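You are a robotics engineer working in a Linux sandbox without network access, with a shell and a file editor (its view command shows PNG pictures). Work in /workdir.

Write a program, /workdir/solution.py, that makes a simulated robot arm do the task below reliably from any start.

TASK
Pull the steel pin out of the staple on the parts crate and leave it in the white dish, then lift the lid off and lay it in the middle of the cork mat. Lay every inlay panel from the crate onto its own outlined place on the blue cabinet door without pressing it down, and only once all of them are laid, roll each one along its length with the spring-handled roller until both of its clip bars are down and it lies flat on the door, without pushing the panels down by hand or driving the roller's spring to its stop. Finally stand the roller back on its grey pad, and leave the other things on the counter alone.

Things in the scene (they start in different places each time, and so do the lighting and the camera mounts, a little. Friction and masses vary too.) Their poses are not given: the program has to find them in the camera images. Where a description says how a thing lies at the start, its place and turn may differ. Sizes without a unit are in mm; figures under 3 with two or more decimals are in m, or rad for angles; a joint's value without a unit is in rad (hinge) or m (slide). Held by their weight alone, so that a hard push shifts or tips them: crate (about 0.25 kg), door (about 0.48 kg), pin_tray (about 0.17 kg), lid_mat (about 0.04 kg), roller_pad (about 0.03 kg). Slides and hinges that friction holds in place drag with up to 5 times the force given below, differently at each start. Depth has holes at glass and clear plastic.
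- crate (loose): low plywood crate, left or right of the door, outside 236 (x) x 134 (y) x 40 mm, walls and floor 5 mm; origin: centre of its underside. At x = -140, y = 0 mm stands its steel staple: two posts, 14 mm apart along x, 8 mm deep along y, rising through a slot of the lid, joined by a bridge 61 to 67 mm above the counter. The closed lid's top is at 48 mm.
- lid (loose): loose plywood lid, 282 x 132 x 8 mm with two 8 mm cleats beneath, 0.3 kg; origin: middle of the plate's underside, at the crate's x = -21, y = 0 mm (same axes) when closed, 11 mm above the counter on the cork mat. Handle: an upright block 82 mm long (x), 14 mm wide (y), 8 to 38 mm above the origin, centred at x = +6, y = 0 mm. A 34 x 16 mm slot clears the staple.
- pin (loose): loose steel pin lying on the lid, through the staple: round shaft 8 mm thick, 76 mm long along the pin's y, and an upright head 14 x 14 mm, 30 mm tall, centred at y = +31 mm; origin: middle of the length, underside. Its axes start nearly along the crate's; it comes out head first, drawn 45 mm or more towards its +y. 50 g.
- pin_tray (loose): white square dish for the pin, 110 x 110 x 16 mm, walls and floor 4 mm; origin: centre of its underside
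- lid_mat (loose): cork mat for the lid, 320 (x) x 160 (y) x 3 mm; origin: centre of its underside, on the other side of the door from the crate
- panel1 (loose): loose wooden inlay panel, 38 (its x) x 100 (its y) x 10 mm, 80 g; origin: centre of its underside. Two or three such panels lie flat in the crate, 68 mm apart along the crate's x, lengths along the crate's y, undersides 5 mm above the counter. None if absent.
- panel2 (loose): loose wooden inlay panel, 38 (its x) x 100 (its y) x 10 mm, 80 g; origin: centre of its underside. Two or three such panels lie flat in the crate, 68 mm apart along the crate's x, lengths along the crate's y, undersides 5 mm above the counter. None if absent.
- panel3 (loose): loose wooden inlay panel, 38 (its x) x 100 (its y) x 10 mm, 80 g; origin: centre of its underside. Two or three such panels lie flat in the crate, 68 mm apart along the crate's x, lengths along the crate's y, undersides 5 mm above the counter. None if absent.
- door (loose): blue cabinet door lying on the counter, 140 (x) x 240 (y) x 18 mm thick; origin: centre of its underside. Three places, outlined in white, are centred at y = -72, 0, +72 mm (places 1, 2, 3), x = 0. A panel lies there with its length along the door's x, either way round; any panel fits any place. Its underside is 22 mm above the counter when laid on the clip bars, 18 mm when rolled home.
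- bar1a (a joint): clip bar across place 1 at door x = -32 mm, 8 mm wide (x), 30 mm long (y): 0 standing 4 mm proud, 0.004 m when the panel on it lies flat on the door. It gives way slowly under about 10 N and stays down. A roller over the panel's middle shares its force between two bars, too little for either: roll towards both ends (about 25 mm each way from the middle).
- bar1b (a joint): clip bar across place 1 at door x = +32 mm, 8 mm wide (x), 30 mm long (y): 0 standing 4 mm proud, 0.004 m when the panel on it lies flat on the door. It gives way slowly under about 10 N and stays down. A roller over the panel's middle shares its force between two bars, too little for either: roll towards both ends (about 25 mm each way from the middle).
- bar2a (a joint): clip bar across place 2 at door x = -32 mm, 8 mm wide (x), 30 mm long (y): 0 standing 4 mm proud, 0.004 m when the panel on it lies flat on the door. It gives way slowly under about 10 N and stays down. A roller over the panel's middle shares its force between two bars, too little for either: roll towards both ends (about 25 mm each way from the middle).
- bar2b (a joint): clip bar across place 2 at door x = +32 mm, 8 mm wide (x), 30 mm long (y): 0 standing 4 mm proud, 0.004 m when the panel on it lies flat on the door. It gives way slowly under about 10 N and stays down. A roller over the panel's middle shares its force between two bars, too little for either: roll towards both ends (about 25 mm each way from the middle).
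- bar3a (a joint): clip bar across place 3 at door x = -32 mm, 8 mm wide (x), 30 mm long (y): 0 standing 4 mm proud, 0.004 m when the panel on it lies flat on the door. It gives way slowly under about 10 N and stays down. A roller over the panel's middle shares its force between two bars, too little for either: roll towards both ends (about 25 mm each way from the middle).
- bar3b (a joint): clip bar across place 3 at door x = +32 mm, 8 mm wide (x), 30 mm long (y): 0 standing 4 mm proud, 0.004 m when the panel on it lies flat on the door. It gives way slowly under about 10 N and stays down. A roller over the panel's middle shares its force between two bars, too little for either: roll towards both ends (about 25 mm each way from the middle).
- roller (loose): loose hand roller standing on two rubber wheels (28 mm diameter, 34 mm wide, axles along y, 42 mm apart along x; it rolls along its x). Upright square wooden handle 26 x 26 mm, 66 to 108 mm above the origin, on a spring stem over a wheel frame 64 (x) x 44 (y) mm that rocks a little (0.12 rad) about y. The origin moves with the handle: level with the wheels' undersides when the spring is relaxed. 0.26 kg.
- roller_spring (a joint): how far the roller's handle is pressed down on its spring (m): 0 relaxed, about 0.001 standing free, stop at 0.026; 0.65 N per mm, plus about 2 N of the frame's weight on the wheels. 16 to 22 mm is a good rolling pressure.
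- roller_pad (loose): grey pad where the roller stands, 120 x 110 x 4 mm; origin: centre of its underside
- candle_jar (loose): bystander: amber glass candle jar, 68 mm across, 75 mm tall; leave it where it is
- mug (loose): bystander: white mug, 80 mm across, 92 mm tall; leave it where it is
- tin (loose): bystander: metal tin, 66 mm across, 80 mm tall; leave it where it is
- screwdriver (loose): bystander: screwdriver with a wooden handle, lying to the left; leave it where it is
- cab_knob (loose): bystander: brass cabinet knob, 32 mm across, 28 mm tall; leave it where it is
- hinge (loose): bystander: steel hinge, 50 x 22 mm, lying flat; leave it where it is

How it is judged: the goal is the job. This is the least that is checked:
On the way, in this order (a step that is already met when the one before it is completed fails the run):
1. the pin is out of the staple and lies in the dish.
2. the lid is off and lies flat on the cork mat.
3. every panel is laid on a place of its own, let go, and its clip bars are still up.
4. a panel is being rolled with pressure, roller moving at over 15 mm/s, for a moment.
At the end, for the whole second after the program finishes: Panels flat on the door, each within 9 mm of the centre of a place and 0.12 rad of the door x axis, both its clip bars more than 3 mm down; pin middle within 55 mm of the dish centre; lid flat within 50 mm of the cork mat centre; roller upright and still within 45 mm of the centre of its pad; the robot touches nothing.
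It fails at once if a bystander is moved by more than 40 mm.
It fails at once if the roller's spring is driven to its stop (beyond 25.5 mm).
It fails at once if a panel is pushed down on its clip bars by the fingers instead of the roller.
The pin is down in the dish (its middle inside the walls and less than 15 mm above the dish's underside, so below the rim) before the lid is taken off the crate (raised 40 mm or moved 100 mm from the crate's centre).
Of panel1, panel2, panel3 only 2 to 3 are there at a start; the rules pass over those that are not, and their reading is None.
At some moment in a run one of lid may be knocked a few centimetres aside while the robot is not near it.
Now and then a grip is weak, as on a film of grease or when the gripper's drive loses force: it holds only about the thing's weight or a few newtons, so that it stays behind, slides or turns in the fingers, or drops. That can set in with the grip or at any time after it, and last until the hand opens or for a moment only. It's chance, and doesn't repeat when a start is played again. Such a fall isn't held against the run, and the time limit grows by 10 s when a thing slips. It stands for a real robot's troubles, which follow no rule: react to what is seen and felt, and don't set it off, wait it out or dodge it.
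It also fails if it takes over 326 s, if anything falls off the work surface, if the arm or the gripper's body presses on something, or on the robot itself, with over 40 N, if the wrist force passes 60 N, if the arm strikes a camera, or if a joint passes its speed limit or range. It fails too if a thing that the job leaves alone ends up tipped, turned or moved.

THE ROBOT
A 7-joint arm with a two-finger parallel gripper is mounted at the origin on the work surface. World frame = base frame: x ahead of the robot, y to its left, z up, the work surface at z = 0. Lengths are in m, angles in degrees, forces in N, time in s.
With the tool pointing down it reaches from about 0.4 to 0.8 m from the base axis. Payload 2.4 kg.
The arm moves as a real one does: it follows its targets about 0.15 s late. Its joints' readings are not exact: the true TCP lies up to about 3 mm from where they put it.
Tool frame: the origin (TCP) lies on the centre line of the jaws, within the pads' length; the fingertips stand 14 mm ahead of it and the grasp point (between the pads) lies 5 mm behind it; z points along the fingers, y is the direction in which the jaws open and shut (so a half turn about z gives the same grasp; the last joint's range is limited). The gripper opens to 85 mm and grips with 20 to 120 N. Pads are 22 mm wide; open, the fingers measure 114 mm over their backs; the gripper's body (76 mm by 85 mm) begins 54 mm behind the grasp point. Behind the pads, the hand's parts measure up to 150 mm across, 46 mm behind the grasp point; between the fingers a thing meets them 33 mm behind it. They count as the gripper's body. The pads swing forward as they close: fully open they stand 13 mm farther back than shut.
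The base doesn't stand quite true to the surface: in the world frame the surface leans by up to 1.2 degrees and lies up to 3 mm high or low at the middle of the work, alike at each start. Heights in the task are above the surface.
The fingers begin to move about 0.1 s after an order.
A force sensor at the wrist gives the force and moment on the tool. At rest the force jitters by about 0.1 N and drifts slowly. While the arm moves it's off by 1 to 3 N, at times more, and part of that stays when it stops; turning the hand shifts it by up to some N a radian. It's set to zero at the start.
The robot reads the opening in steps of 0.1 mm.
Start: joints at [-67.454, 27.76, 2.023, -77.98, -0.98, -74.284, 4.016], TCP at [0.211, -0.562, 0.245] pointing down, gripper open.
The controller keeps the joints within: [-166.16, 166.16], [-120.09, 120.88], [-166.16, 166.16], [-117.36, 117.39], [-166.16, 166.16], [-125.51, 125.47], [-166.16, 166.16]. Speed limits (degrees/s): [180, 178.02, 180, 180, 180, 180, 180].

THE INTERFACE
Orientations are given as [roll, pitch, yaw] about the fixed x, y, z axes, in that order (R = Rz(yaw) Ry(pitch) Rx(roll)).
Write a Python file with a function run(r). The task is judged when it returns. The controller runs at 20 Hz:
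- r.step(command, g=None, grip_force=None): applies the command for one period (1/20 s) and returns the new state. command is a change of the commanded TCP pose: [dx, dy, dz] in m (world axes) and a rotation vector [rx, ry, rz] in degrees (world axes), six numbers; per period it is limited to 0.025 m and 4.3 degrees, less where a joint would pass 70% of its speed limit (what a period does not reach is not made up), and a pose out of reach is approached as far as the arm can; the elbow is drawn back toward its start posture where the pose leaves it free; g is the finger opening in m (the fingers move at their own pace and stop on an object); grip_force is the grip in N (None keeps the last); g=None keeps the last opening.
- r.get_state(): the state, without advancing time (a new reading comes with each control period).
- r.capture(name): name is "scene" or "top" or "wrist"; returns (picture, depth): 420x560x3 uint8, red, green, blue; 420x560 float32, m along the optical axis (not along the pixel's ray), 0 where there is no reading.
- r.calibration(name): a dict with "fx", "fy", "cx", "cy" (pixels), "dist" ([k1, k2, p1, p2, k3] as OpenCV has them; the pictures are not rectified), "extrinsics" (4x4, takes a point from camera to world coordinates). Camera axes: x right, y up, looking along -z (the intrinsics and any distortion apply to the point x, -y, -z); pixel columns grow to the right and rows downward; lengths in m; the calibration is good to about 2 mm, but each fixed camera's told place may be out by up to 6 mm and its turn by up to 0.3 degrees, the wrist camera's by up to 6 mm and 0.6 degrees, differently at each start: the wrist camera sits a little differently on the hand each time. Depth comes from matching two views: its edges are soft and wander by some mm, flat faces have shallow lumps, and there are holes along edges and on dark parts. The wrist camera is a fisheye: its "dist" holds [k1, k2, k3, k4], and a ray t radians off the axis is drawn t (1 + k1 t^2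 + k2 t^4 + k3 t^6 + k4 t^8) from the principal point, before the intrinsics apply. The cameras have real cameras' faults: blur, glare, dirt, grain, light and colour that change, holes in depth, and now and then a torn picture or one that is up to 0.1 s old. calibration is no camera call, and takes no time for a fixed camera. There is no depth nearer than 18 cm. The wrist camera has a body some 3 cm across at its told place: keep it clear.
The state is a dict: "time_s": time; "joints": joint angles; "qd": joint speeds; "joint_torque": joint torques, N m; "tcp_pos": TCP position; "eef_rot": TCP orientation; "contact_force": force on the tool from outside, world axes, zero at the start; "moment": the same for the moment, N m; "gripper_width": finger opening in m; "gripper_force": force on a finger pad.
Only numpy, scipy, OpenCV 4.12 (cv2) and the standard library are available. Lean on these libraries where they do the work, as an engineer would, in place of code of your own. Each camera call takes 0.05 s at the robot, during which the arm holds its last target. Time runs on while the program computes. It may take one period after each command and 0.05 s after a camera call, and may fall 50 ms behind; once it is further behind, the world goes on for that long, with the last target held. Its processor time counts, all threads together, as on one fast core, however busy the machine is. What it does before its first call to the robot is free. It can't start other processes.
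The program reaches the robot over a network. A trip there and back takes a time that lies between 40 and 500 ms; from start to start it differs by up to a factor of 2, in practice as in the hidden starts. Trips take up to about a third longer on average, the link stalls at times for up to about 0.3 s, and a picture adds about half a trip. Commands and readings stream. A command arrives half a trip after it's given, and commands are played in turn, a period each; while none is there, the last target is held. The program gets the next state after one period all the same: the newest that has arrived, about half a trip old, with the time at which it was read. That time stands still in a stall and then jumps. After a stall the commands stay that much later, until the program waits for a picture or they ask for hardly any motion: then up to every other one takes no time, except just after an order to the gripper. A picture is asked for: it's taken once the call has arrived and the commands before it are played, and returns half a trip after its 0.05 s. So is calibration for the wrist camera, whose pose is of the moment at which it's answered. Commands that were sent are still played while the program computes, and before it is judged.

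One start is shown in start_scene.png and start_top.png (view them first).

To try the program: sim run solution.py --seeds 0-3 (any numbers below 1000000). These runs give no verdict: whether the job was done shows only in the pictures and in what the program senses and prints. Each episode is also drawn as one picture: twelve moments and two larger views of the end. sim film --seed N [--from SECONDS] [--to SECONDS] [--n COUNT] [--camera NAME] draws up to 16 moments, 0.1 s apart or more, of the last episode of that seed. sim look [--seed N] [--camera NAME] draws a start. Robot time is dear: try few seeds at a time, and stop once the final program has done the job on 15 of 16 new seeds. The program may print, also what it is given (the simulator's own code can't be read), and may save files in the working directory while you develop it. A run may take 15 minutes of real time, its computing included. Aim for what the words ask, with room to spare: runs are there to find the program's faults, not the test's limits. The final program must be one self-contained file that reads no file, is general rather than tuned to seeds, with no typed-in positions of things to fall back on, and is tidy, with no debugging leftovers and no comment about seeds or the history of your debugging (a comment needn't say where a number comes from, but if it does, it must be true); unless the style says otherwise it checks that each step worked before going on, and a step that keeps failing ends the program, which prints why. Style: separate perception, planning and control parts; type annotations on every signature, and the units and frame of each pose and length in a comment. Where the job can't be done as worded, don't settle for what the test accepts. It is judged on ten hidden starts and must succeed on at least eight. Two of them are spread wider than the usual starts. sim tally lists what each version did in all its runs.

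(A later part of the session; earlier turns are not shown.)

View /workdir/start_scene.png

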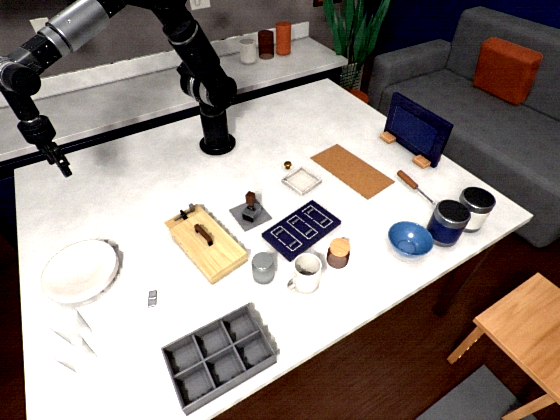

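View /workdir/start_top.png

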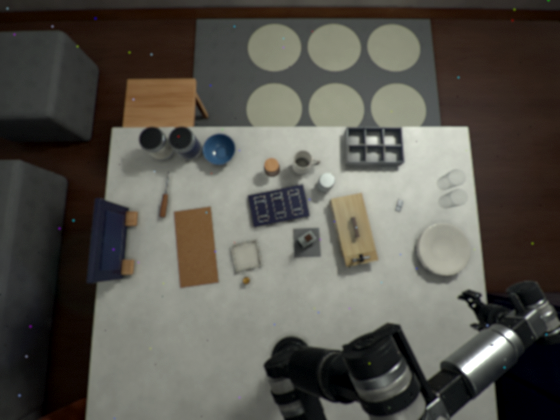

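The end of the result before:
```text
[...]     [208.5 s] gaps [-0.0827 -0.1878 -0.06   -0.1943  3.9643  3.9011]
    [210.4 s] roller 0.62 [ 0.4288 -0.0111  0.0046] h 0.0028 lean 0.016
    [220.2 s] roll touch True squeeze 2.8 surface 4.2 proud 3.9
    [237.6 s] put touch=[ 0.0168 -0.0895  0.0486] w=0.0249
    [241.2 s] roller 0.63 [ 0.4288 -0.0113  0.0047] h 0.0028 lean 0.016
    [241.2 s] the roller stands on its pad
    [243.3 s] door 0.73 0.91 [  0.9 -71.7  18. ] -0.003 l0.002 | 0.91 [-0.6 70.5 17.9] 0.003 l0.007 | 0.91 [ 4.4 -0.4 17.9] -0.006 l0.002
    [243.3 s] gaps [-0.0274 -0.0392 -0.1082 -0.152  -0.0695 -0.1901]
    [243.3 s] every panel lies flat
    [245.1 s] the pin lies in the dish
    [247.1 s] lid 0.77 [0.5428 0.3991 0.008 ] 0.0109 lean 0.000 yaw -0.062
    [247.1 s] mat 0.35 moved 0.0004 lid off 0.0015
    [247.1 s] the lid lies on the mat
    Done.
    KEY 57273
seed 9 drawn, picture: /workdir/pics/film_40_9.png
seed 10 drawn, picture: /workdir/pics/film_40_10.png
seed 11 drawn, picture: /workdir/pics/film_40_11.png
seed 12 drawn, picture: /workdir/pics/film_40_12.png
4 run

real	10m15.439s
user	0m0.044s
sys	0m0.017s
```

```bash
cd /workdir; grep -A12 "INJECT press" o1.txt | head -60; sim film --seed 10 --from 153 --to 182 --n 16 --camera wrist; sim film --seed 11 --from 122 --to 126 --n 8 --camera scene; python3 tl.py 57273 35.5 39.5 3
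```

```text
    INJECT press
       dwell 0 [] 0.4 17.0
    [138.9 s] the roller has slid in the fingers
    [143.1 s] roll touch True squeeze 4.5 surface 1.7 proud 3.8
       dwell 17 [1.2 1.  0.4 0.3 0.3] 18.9 20.5
       dwell 16 [-0.8 -1.  -1.7 -1.6] 18.6 21.5
       dwell 16 [-1.3 -2.  -2.3 -2.1] 18.3 21.5
       dwell 14 [-2.1 -2.5 -2.7 -2.4] 17.9 21.5
    [157.3 s] put touch=None w=0.0249
    [161.1 s] roller 0.64 [ 0.4981 -0.1205  0.004 ] h 0.0025 lean 0.004
    [161.1 s] the roller stands on its pad
    [163.2 s] door 0.80 0.92 [ 2.1 70.8 18. ] 0.004 l0.003 | 0.90 [ 0.5 -0.9 21.8] 0.000 l0.004
    [163.2 s] gaps [-0.0787  0.0361  3.7158  3.7748]
--
    INJECT press
       dwell 0 [] 0.7 17.6
    [161.1 s] the roller has slid in the fingers
    [165.5 s] roll touch True squeeze 2.5 surface 2.9 proud 3.9
       dwell 13 [ 0.3 -0.3 -0.6 -0.4] 18.1 21.2
       dwell 19 [ 0.3 -0.8 -1.2 -1.4 -1.3] 18.4 21.5
       dwell 12 [-3.9 -3.6 -3.8] 16.3 21.5
       dwell 12 [-3.5 -3.  -2.8] 17.0 21.5
    [177.7 s] roll touch True squeeze 3.3 surface 2.8 proud 4.0
       dwell 32 [1.9 1.6 0.7 0.7 0.5 0.3 0.  0.2] 19.1 21.5
       dwell 13 [ 0.2 -1.  -0.7 -0.6] 19.5 21.5
       dwell 12 [-1.2 -0.8 -0.9] 19.0 21.5
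       dwell 13 [-0.2 -0.9 -1.3 -1.3] 18.9 21.5
--
    INJECT press
       dwell 0 [] 2.3 19.2
    [172.8 s] the roller has slid in the fingers
    [176.7 s] roll touch True squeeze 4.0 surface 1.8 proud 3.8
       dwell 13 [1.4 1.1 1.1 1.2] 19.6 20.1
       dwell 12 [0.3 0.6 0.7] 20.5 20.9
       dwell 14 [1.3 0.8 0.9 0.9] 20.3 21.1
       dwell 12 [0.9 0.6 0.6] 20.7 21.0
    [188.5 s] roll touch True squeeze 3.2 surface 5.0 proud 3.9
       dwell 13 [3.  1.8 2.3 2.2] 18.7 18.6
       dwell 12 [1.4 0.5 1.1] 19.6 20.0
       dwell 16 [1.3 1.4 0.9 0.9] 19.9 21.1
       dwell 17 [1.5 1.2 0.8 0.8 1. ] 20.5 20.7
picture: /workdir/pics/part_0_10.png
picture: /workdir/pics/part_1_11.png
35.58 [ 388.4 -126.8  152.6] [-0.2  0.  -0.4] w12.9 gf45 [ 1.37 12.02 -0.13] qd17.8 
35.73 [391.  -96.5 152. ] [-0.6 -0.9 -0.7] w12.9 gf45 [ 1.37 12.02 -0.13] qd26.6 
35.88 [395.3 -60.9 151.8] [ 0.   0.8 -1.1] w12.9 gf45 [ 1.37 12.02 -0.13] qd26.3 
36.02 [399.2 -26.8 151.4] [ 0.2  0.8 -0.5] w12.9 gf45 [ 1.37 12.02 -0.13] qd24.2 
36.17 [402.3   9.1 150.4] [ 0.1  0.4 -0.5] w12.9 gf45 [ 1.37 12.02 -0.13] qd22.0 
36.32 [406.5  43.1 150.6] [ 0.4  0.7 -1.2] w12.9 gf45 [ 1.37 12.02 -0.13] qd20.0 
36.33 [407.   47.1 150.6] [-0.2  1.3 -1.3] w12.9 gf45 [ 1.37 12.02 -0.13] qd19.8 
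36.63 [412.2  92.6 149.9] [-0.5 -0.1 -0.4] w12.9 gf45 [ 1.37 12.02 -0.13] qd2.4 
36.78 [414.6 108.4 150. ] [0.1 0.4 0.6] w12.9 gf45 [ 0.91  8.02 -0.09] qd13.2 
36.93 [419.2 144.4 149.5] [-0.2  1.1  0.1] w12.9 gf45 [ 0.23  2.   -0.02] qd15.1 
37.08 [422.8 179.4 148.9] [0.1 1.2 0. ] w12.9 gf45 [ 0.    0.   -5.66] qd13.2 
37.23 [425.  201.7 148.4] [-0.2  1.  -0. ] w12.9 gf45 [  0.     0.   -11.32] qd6.1 
37.38 [426.  207.4 145.5] [-0.3 -0.4  0.3] w12.9 gf45 [  0.     0.   -11.32] qd9.5 
37.52 [427.2 208.6 128.9] [-0.3  0.7  0.1] w12.9 gf45 [ 0.    0.   -5.66] qd22.8 
37.92 [425.3 207.7  54. ] [-0.2 -0.3 -1.8] w12.9 gf45 [0. 0. 0.] qd12.1 
38.08 [425.7 208.   47.6] [-0.7  0.1 -0.5] w12.9 gf45 [0. 0. 0.] qd2.3 
38.23 [426.2 208.3  47.5] [-0.5  0.1 -0.5] w12.9 gf45 [0. 0. 0.] qd0.2 
38.34 [426.1 208.2  47.3] [-0.4  0.1 -0.4] w12.9 gf45 [-0.01 -0.   -0.4 ] qd0.1 
38.52 [426.  208.2  47.3] [-0.4 -0.  -0.3] w12.9 gf45 [-0.01 -0.   -0.4 ] qd0.1 
38.67 [425.9 208.2  46.5] [-0.5  0.  -0.2] w12.9 gf45 [-0.01 -0.   -0.4 ] qd1.0 
38.83 [425.8 208.1  45. ] [-0.7  0.  -0.4] w12.9 gf45 [-0.01 -0.   -0.4 ] qd1.0 
38.98 [425.8 208.2  44. ] [-1.   0.5  3.3] w12.9 gf46 [-0.3 -0.1  1.7] qd0.8 
39.27 [426.  208.4  43. ] [-1.4  1.2  7.3] w12.9 gf46 [0. 0. 0.] qd0.2 
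39.42 [425.9 208.4  43. ] [-1.   1.5  7.2] w12.9 gf46 [0. 0. 0.] qd0.1
```

View /workdir/pics/part_0_10.png

View /workdir/pics/film_40_11.png

```bash
cd /workdir; python3 tl.py 57273 28.5 35.5 3 | cut -c1-70; python3 tl.py 43419 160.5 180 4| cut -c1-80
```

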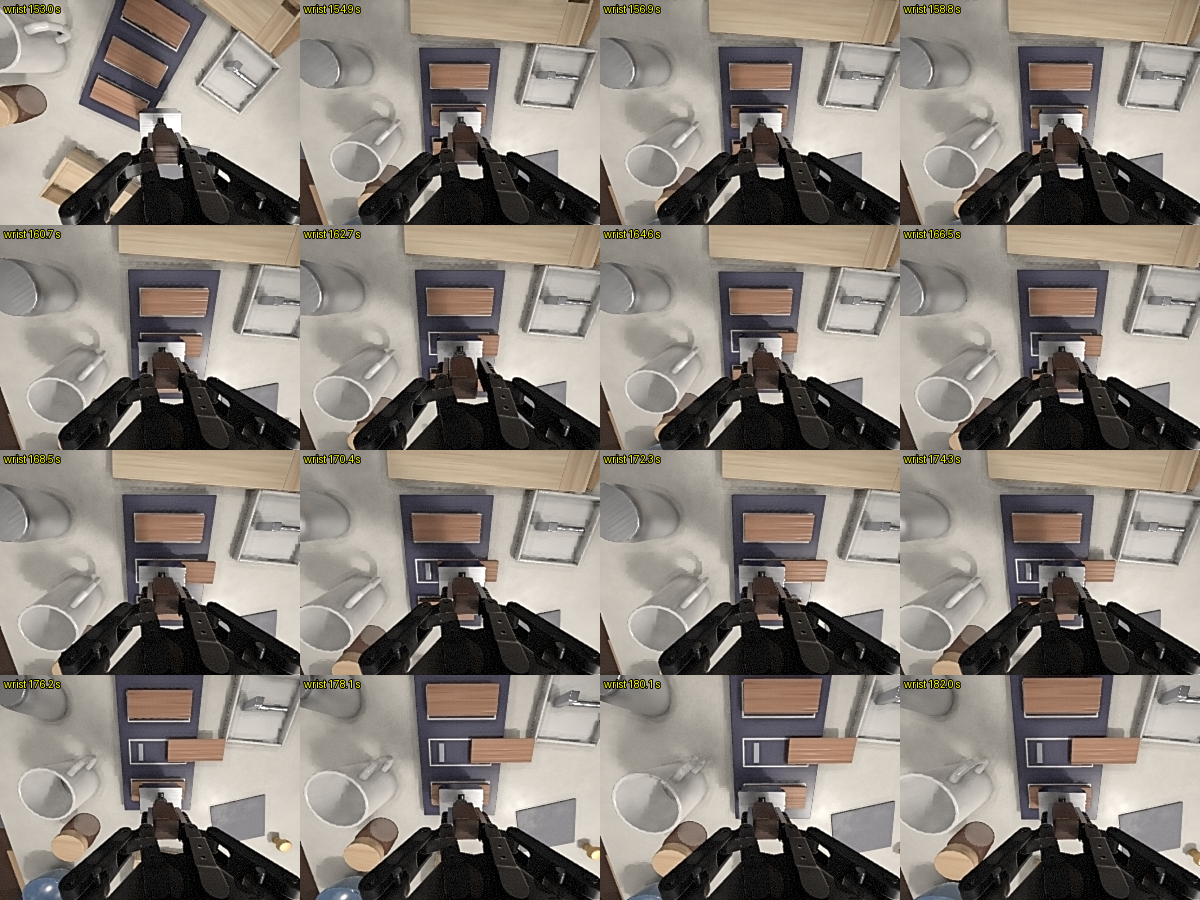

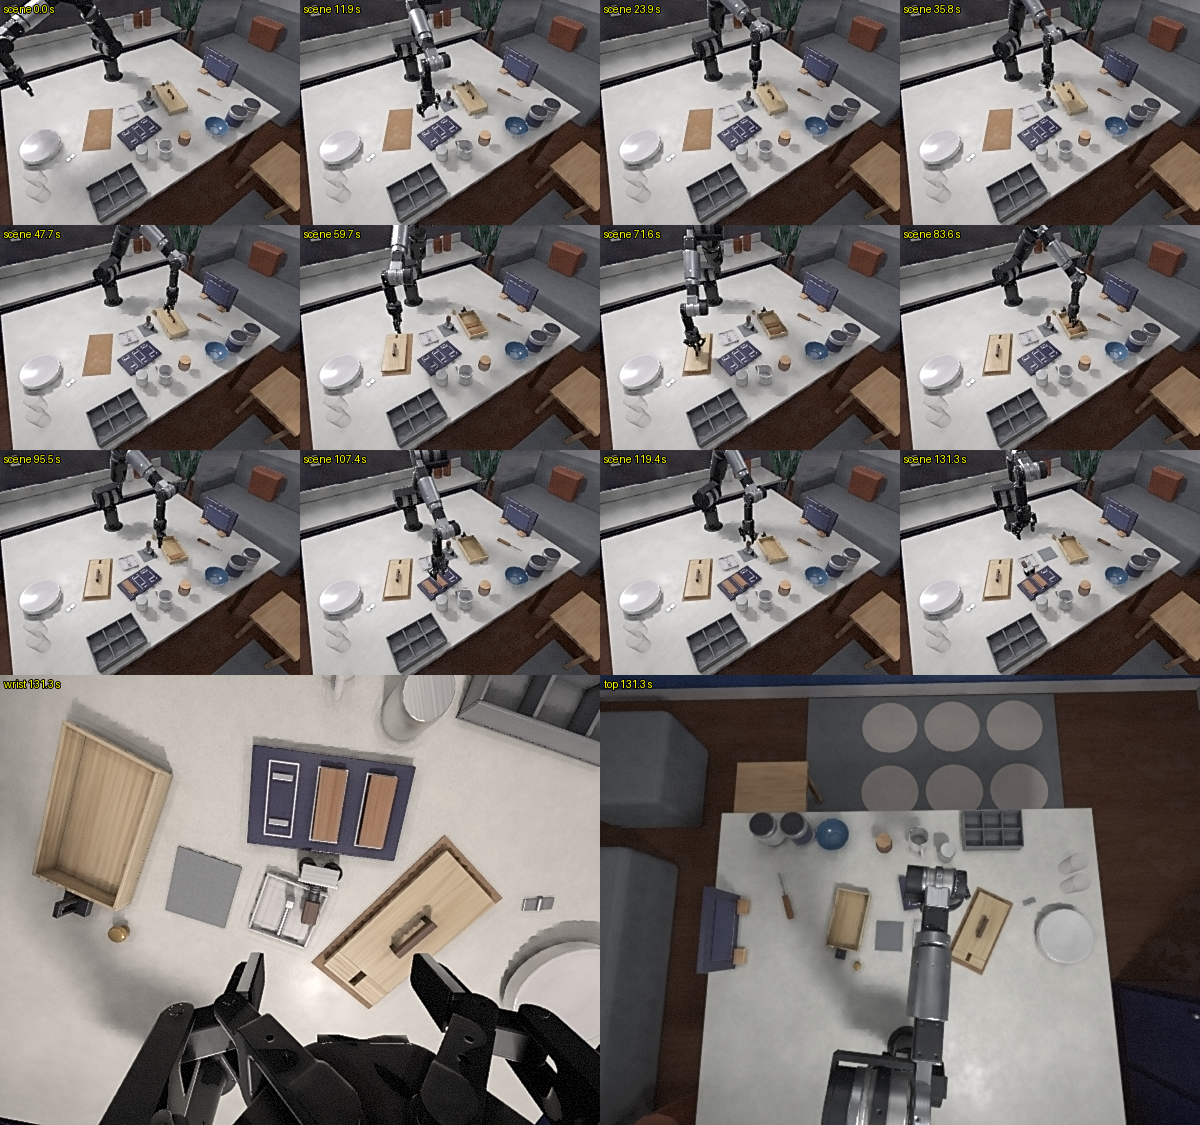

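```text
28.64 [ 379.1 -187.2   99.4] [-0.2  0.6  0.2] w32.0 gf0 [0. 0. 0.] qd0
28.79 [ 379.1 -187.2   99.3] [-0.1  0.5  0.4] w32.0 gf0 [ 0.04 -0.03 -
28.95 [ 379.2 -187.3   98.6] [-0.2  0.5  0.3] w32.0 gf0 [ 0.04 -0.03 -
29.08 [ 379.1 -187.3   96.5] [-0.3  0.7  0.3] w32.0 gf0 [ 0.04 -0.03 -
29.08 [ 379.1 -187.3   96.5] [-0.3  0.7  0.3] w32.0 gf0 [ 0.04 -0.03 -
29.39 [ 379.1 -187.5   93.3] [-0.6  0.6  0.2] w32.0 gf0 [ 0.04 -0.03 -
29.55 [ 379.4 -187.6   92.7] [-0.6  0.6  0.2] w32.0 gf0 [ 0.04 -0.03 -
29.98 [ 379.4 -187.7   86.3] [-0.2  0.3 -0. ] w32.0 gf0 [0. 0. 0.] qd0
30.07 [ 379.4 -187.7   86.1] [-0.3  0.4  0. ] w32.0 gf0 [0. 0. 0.] qd0
30.27 [ 379.5 -187.7   86.1] [-0.3  0.4  0. ] w32.0 gf0 [0. 0. 0.] qd0
30.43 [ 379.7 -187.8   85.9] [-0.3  0.2  0.2] w32.0 gf0 [-0.03 -0.01 -
30.57 [ 379.7 -187.7   82.7] [-0.5  0.1 -0. ] w32.0 gf0 [-0.03 -0.01 -
30.77 [ 379.3 -187.7   75.8] [-0.5  0.6  0. ] w32.0 gf0 [0. 0. 0.] qd4
30.93 [ 379.1 -187.7   73.1] [-0.6  0.5  0.1] w32.0 gf0 [0. 0. 0.] qd1
31.07 [ 379.3 -187.8   73.1] [-0.4  0.6  0.1] w32.0 gf0 [0. 0. 0.] qd0
31.27 [ 379.3 -187.9   73. ] [-0.3  0.7  0.1] w26.0 gf0 [0. 0. 0.] qd0
31.42 [ 379.4 -187.9   73.1] [-0.7  1.3  9.5] w13.0 gf43 [0. 0. 0.] qd
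31.57 [ 379.4 -187.9   73.1] [-0.1  0.9  4.6] w13.0 gf42 [0. 0. 0.] qd
31.72 [ 379.3 -187.9   73. ] [-0.5  0.5 -0.2] w13.8 gf10 [0. 0. 0.] qd
31.86 [ 379.3 -187.9   73. ] [-0.4  0.5  0.1] w13.8 gf9 [0. 0. 0.] qd0
32.02 [ 378.9 -187.5   73.4] [-0.6  0.7 -0.3] w13.8 gf9 [ 0.25  1.81 -
32.17 [ 380.2 -185.    74.4] [-0.3  0.3 -0.1] w13.8 gf9 [ 0.25  1.81 -
32.33 [ 380.6 -179.8   74.8] [-0.5 -0.  -0.5] w13.8 gf9 [ 0.25  1.81 -
32.48 [ 381.1 -174.3   74.9] [-0.4  0.2 -0.5] w13.8 gf9 [ 0.25  1.81 -
32.58 [ 381.7 -170.5   74.9] [-0.2  0.8 -0.5] w13.8 gf9 [ 0.25  1.81 -
32.77 [ 382.5 -164.9   74.9] [-0.7  0.5 -0.3] w13.8 gf9 [ 0.25  1.81 -
32.92 [ 382.8 -163.1   74.9] [-0.6  0.3 -0.5] w13.8 gf9 [ 0.25  1.81 -
33.07 [ 383.3 -158.7   74.8] [-0.5 -0.1 -0. ] w13.8 gf9 [ 0.25  1.81 -
33.23 [ 384.2 -152.8   74.8] [-0.4  0.1 -0.1] w13.8 gf9 [ 0.25  1.81 -
33.58 [ 385.9 -141.3   74.6] [-0.4  0.6 -0.6] w13.8 gf9 [0. 0. 0.] qd2
33.72 [ 386.  -140.7   74.6] [-0.4  0.5 -0.7] w13.8 gf9 [0. 0. 0.] qd0
33.87 [ 385.9 -140.7   74.6] [-0.2  0.4 -0.6] w13.8 gf9 [0. 0. 0.] qd0
34.01 [ 386.  -140.7   74.7] [-0.1  0.3 -0.8] w13.8 gf9 [0.02 0.01 1.3
34.17 [ 385.  -140.3   76.8] [-0.4  0.7 -0.7] w13.8 gf9 [0.02 0.01 1.3
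34.32 [ 385.4 -140.5   81. ] [-0.6  0.5 -0.2] w13.8 gf9 [0.02 0.01 1.3
34.53 [ 386.2 -140.6   86.2] [-0.4  0.3 -0.4] w13.8 gf9 [0. 0. 0.] qd1
34.68 [ 386.1 -140.5   86.5] [-0.3  0.3 -0.6] w13.8 gf9 [0. 0. 0.] qd0
34.83 [ 385.9 -140.5   86.9] [ 0.1  0.1 -0.9] w13.8 gf9 [0.   0.   5.4
34.98 [ 385.3 -140.5   94.3] [-0.5  0.2 -1. ] w12.9 gf45 [ 0.    0.   
35.12 [ 385.9 -140.6  116.2] [ 0.1 -0.1 -1.2] w12.9 gf45 [0.   0.   5.
35.28 [ 387.  -140.8  141.7] [-1.1 -0.4 -0.2] w12.9 gf45 [ 0.23  2.   
35.42 [ 387.1 -139.5  151.3] [-0.3 -0.1  0.1] w12.9 gf45 [ 0.91  8.02 
160.69 [631.3 -40.5  98.9] [-1.2  1.1 12.2] w24.9 gf100 [ 1.66  0.08 -0.08] qd6.
160.89 [637.4 -40.2  98.2] [0.1 0.  0.1] w27.4 gf0 [0. 0. 0.] qd2.9 
161.09 [637.  -40.1  96.2] [ 0.1 -0.  -0. ] w28.0 gf0 [0. 0. 0.] qd0.7 0
161.29 [637.3 -40.1  96.6] [ 1.2 -0.2  0.4] w25.0 gf98 [-1.66 -0.08  0.03] qd1.7
161.49 [631.7 -40.   96.9] [0.4 0.5 0.4] w25.0 gf98 [-1.66 -0.08  0.03] qd7.1 
161.69 [624.9 -41.3  97.4] [ 0.5  0.3 -0.1] w25.0 gf98 [-1.66 -0.08  0.03] qd6.5
161.89 [618.2 -41.4  97.6] [ 0.8 -0.2  0.4] w25.0 gf98 [0. 0. 0.] qd6.5 0.034
162.15 [612.9 -41.3  97.7] [0.  0.2 0.1] w34.0 gf0 [0. 0. 0.] qd0.5 
162.35 [612.9 -41.3  97.6] [-0.2  0.   0.3] w34.0 gf0 [0. 0. 0.] qd0.1 
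162.55 [612.8 -41.3  97.6] [-0.2 -0.  -0. ] w34.0 gf0 [0.06 0.03 3.7 ] qd0.6 
162.75 [611.9 -40.7 106.3] [ 0.1 -0.5  0.3] w34.0 gf0 [0. 0. 0.] qd7.8 0.0
163.01 [613.6 -40.7 116.2] [ 1.1  0.5 -0.2] w24.9 gf98 [0. 0. 0.] qd0.8 
163.21 [613.2 -40.9 116.2] [0.8 0.7 0.2] w24.9 gf98 [0. 0. 0.] qd0.2 
163.41 [613.1 -41.  116.2] [ 0.6  0.6 -0.1] w24.9 gf98 [0.04 0.02 2.67] qd0.9 
163.68 [613.2 -41.2 122.9] [-0.1 -0.1 -1.9] w24.9 gf98 [0. 0. 0.] qd1.3 
163.88 [613.2 -41.1 123.9] [-0.5  0.2 -2.5] w24.9 gf98 [0. 0. 0.] qd0.3 
164.07 [613.2 -41.  123.9] [-0.4  0.3 -2.3] w24.9 gf98 [-0.02 -0.01 -1.4 ] qd0.2
164.22 [613.7 -41.1 123.9] [-0.5  0.2 -2. ] w24.9 gf98 [-0.02 -0.01 -1.4 ] qd2.9
164.47 [613.4 -41.1 118.3] [-0.  -0.3 -2.4] w24.9 gf98 [-0.02 -0.01 -1.4 ] qd1.0
164.68 [613.7 -41.1 115. ] [0.1 0.6 1.2] w24.9 gf98 [-0.02 -0.01 -1.4 ] qd3.0 
164.88 [613.6 -41.1 109.5] [0.1 0.5 4.6] w24.9 gf99 [0.17 0.01 1.88] qd3.3 
165.28 [613.2 -41.1 112.2] [0.6 0.4 2.5] w24.9 gf99 [0. 0. 0.] qd3.4 
165.48 [613.3 -41.1 114.7] [-0.6  0.4  1.2] w24.9 gf99 [0. 0. 0.] qd0.6 
165.68 [613.5 -41.1 115. ] [-1.   0.6  0.8] w24.9 gf99 [-0.11 -0.01 -1.72] qd0.9
165.88 [614.9 -41.1 110.8] [0.5 0.5 3.8] w24.9 gf99 [-0.11 -0.01 -1.72] qd4.3 
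166.14 [614.8 -41.2 102.1] [1.5 1.2 9.2] w24.9 gf99 [0. 0. 0.] qd2.4 
166.33 [614.8 -41.2 100.8] [ 0.9  1.1 10.1] w24.9 gf99 [0. 0. 0.] qd0.1 
166.54 [614.8 -41.2 100.6] [ 1.   1.4 10.3] w24.9 gf99 [ 1.66  0.08 -0.24] qd0.6
166.74 [618.  -41.1  99.1] [-1.1  1.3 11.1] w24.9 gf100 [ 1.66  0.08 -0.19] qd6.
166.94 [624.8 -40.8  98.3] [-0.4  1.1 11.3] w24.9 gf100 [ 1.66  0.08 -0.16] qd6.
167.14 [632.6 -40.4  98. ] [ 2.   1.  10.2] w24.9 gf100 [ 1.66  0.08 -0.19] qd6.
167.33 [637.  -40.2  96.8] [-0.3  0.8 10.5] w24.9 gf100 [-0.   -0.   -0.22] qd3.
167.54 [638.  -40.2  96. ] [-0.1  1.  10.9] w24.9 gf100 [-0.   -0.   -0.16] qd0.
167.74 [638.  -40.2  95.6] [ 0.5  0.9 11.2] w24.9 gf100 [-0.   -0.   -0.14] qd0.
167.94 [638.1 -40.2  95.3] [-0.6  1.  11.3] w24.9 gf100 [-1.72 -0.08  0.  ] qd0.
168.14 [635.1 -40.1  94.2] [ 3.6  0.1 12. ] w24.9 gf100 [-1.72 -0.08  0.03] qd6.
168.34 [628.8 -41.1  94.6] [ 3.7  1.  11.6] w24.9 gf100 [-1.72 -0.08  0.03] qd6.
168.54 [622.6 -41.7  94.9] [ 4.4  0.5 12. ] w24.9 gf100 [-1.72 -0.08  0.03] qd6.
168.74 [615.8 -42.1  95.1] [ 4.3  0.4 11.7] w24.9 gf100 [-1.72 -0.08  0.03] qd6.
168.94 [608.8 -42.4  95.2] [ 3.7  0.8 12.6] w24.9 gf100 [-1.72 -0.08  0.03] qd6.
169.12 [602.2 -42.7  95.2] [ 2.4  0.2 12.6] w24.9 gf100 [-1.72 -0.08  0.05] qd5.
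169.34 [596.6 -43.   95.2] [ 2.   0.4 12.5] w24.9 gf100 [-0.   -0.   -0.01] qd5.
169.54 [590.6 -43.3  95.1] [ 1.7  0.6 11.7] w24.9 gf100 [0. 0. 0.] qd1.9 
169.68 [590.1 -43.3  95. ] [ 1.6  0.3 11.5] w24.9 gf100 [0. 0. 0.] qd0.2 
169.94 [590.  -43.3  95. ] [ 1.5  0.4 11.5] w24.9 gf100 [0. 0. 0.] qd0.3 
170.14 [590.  -43.3  95. ] [ 1.5  0.4 11.5] w24.9 gf100 [0. 0. 0.] qd0.1 
170.34 [590.  -43.3  95. ] [ 1.5  0.4 11.4] w24.9 gf100 [ 1.72  0.08 -0.03] qd0.
170.53 [592.2 -43.3  95.2] [-1.5  1.1 12. ] w24.9 gf100 [ 1.72  0.08 -0.03] qd5.
170.74 [599.3 -42.8  95.1] [-1.4 -0.4 11.5] w24.9 gf100 [ 1.72  0.08 -0.03] qd6.
170.94 [606.3 -42.5  95. ] [-1.1 -0.3 11.9] w24.9 gf100 [ 1.72  0.08 -0.03] qd6.
171.14 [614.5 -42.1  95.2] [ 2.4 -0.5 10.5] w24.9 gf100 [ 1.72  0.08 -0.03] qd6.
171.33 [619.6 -41.8  94.6] [-0.8 -0.3  9.9] w24.9 gf100 [ 1.72  0.08 -0.03] qd5.
171.54 [626.5 -41.5  94.3] [-0.7 -0.3 10.2] w24.9 gf100 [ 1.72  0.08 -0.03] qd6.
171.74 [633.4 -41.2  94.3] [-1.  -0.2  9.8] w24.9 gf100 [0. 0. 0.] qd6.8 
171.94 [637.7 -41.   94.1] [-0.6 -0.1  9.9] w24.9 gf100 [0. 0. 0.] qd0.8 
172.11 [637.8 -41.   94.2] [-0.5 -0.2  9.8] w24.9 gf100 [0. 0. 0.] qd0.2 
172.34 [637.9 -41.   94.2] [-0.6 -0.1  9.9] w24.9 gf100 [-1.72 -0.08  0.03] qd0.
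172.54 [635.6 -41.   93.8] [ 1.3 -1.1 10.5] w24.9 gf100 [-1.72 -0.08  0.03] qd5.
172.74 [629.1 -41.5  93.9] [ 1.1  0.3 10.1] w24.9 gf100 [-1.72 -0.08  0.03] qd6.
172.94 [622.3 -41.8  94.1] [ 1.3  0.3 10.3] w24.9 gf100 [-1.72 -0.08  0.03] qd6.
173.14 [616.7 -42.   94.4] [ 3.3  0.3 10.1] w24.9 gf100 [-1.72 -0.08  0.03] qd6.
173.34 [609.7 -42.3  94.6] [3.2 0.2 9.9] w24.9 gf100 [-1.72 -0.08  0.03] qd6.7 
173.54 [602.8 -42.6  94.7] [ 2.8  0.2 10.3] w24.9 gf100 [-1.72 -0.08  0.03] qd6.
173.73 [596.3 -42.9  94.7] [ 3.3  0.3 10.2] w24.9 gf100 [0. 0. 0.] qd6.3 
173.94 [590.8 -43.2  94.9] [ 2.9  0.5 10.4] w24.9 gf100 [0. 0. 0.] qd1.3 
174.14 [590.5 -43.2  94.9] [ 3.2  0.5 10.6] w24.9 gf100 [0. 0. 0.] qd0.1 
174.34 [590.5 -43.2  94.9] [ 3.2  0.6 10.6] w24.9 gf100 [0.03 0.01 1.82] qd0.2 
174.54 [589.7 -43.2  96.6] [ 3.1 -0.   8.8] w24.9 gf100 [0.05 0.03 3.64] qd6.3 
174.74 [588.  -43.  108.2] [ 1.2 -0.3  1.4] w24.9 gf99 [0.   0.   1.54] qd9.6 
174.94 [587.2 -42.5 119.7] [-0.6  0.  -2.8] w24.9 gf98 [0.   0.   1.54] qd7.7 
175.14 [588.7 -41.5 131.9] [ 0.4 -0.  -1.7] w24.9 gf98 [ 1.69  5.59 -0.07] qd3.6
175.34 [593.1 -27.1 134.3] [-0.5 -0.3 -2.5] w24.9 gf98 [ 1.69  5.59 -0.07] qd10.
175.54 [599.9  -3.4 133.1] [ 0.1  0.3 -2.9] w24.9 gf98 [ 1.69  5.59 -0.07] qd11.
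175.74 [606.6  18.7 132.6] [ 0.2  0.4 -1.6] w24.9 gf98 [ 0.    0.   -1.78] qd10.
176.00 [609.7  30.4 130.7] [ 0.1  0.  -2.6] w24.9 gf98 [0. 0. 0.] qd0.8 
176.21 [609.8  30.4 130.6] [ 0.1 -0.  -2.4] w24.9 gf98 [0. 0. 0.] qd0.2 
176.41 [610.1  30.4 130.8] [ 0.2  0.1 -2.2] w24.9 gf98 [-0.01 -0.01 -1.31] qd0.2
176.61 [611.   30.8 129.7] [ 0.1 -0.2 -2. ] w24.9 gf98 [-0.01 -0.01 -1.31] qd2.4
176.81 [610.8  30.4 124.5] [-0.3  0.3 -1.8] w24.9 gf98 [-0.01 -0.01 -1.31] qd3.1
177.01 [610.3  30.2 119. ] [ 0.   0.1 -2.2] w24.9 gf98 [-0.01 -0.01 -1.31] qd3.0
177.21 [610.3  30.3 114.2] [-0.8  0.4  1.3] w24.9 gf99 [-0.01 -0.01 -1.31] qd3.0
177.47 [610.3  30.3 110.6] [0.4 0.4 3.7] w24.9 gf99 [0. 0. 0.] qd0.9 
177.67 [610.3  30.3 113.1] [ 0.  -0.2  2. ] w24.9 gf99 [0. 0. 0.] qd0.7 
177.87 [610.3  30.3 113.6] [-0.3  0.1  1.4] w24.9 gf99 [-0.09 -0.   -1.68] qd0.2
178.07 [611.7  30.3 111.2] [-0.6  0.3  3. ] w24.9 gf99 [-0.09 -0.   -1.68] qd4.0
178.32 [611.6  30.2 102.4] [0.5 0.2 9.4] w24.9 gf100 [0. 0. 0.] qd3.2 
178.51 [611.6  30.2  99.8] [ 0.3  0.4 10.9] w24.9 gf100 [0. 0. 0.] qd0.3 
178.72 [611.6  30.2  99.7] [-0.1  0.4 11. ] w24.9 gf100 [ 1.66  0.06 -0.2 ] qd0.
178.93 [613.5  30.4  98.5] [-1.6 -0.1 11.5] w24.9 gf100 [ 1.66  0.06 -0.14] qd5.
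179.12 [620.   30.6  97.9] [-1.3 -0.  12.1] w24.9 gf100 [ 1.66  0.06 -0.1 ] qd6.
179.32 [626.7  30.8  97.4] [-0.8  0.1 11.7] w24.9 gf100 [ 1.66  0.06 -0.1 ] qd6.
179.53 [633.3  31.1  97. ] [-0.4 -0.  11.2] w24.9 gf100 [-0.   -0.   -0.12] qd4.
179.72 [635.3  31.1  96.4] [-0.2 -0.  11.4] w24.9 gf100 [-0.   -0.   -0.13] qd0.
179.93 [635.4  31.1  96.2] [ 0.8 -0.1 11.4] w24.9 gf100 [-0.   -0.   -0.13] qd0.
```

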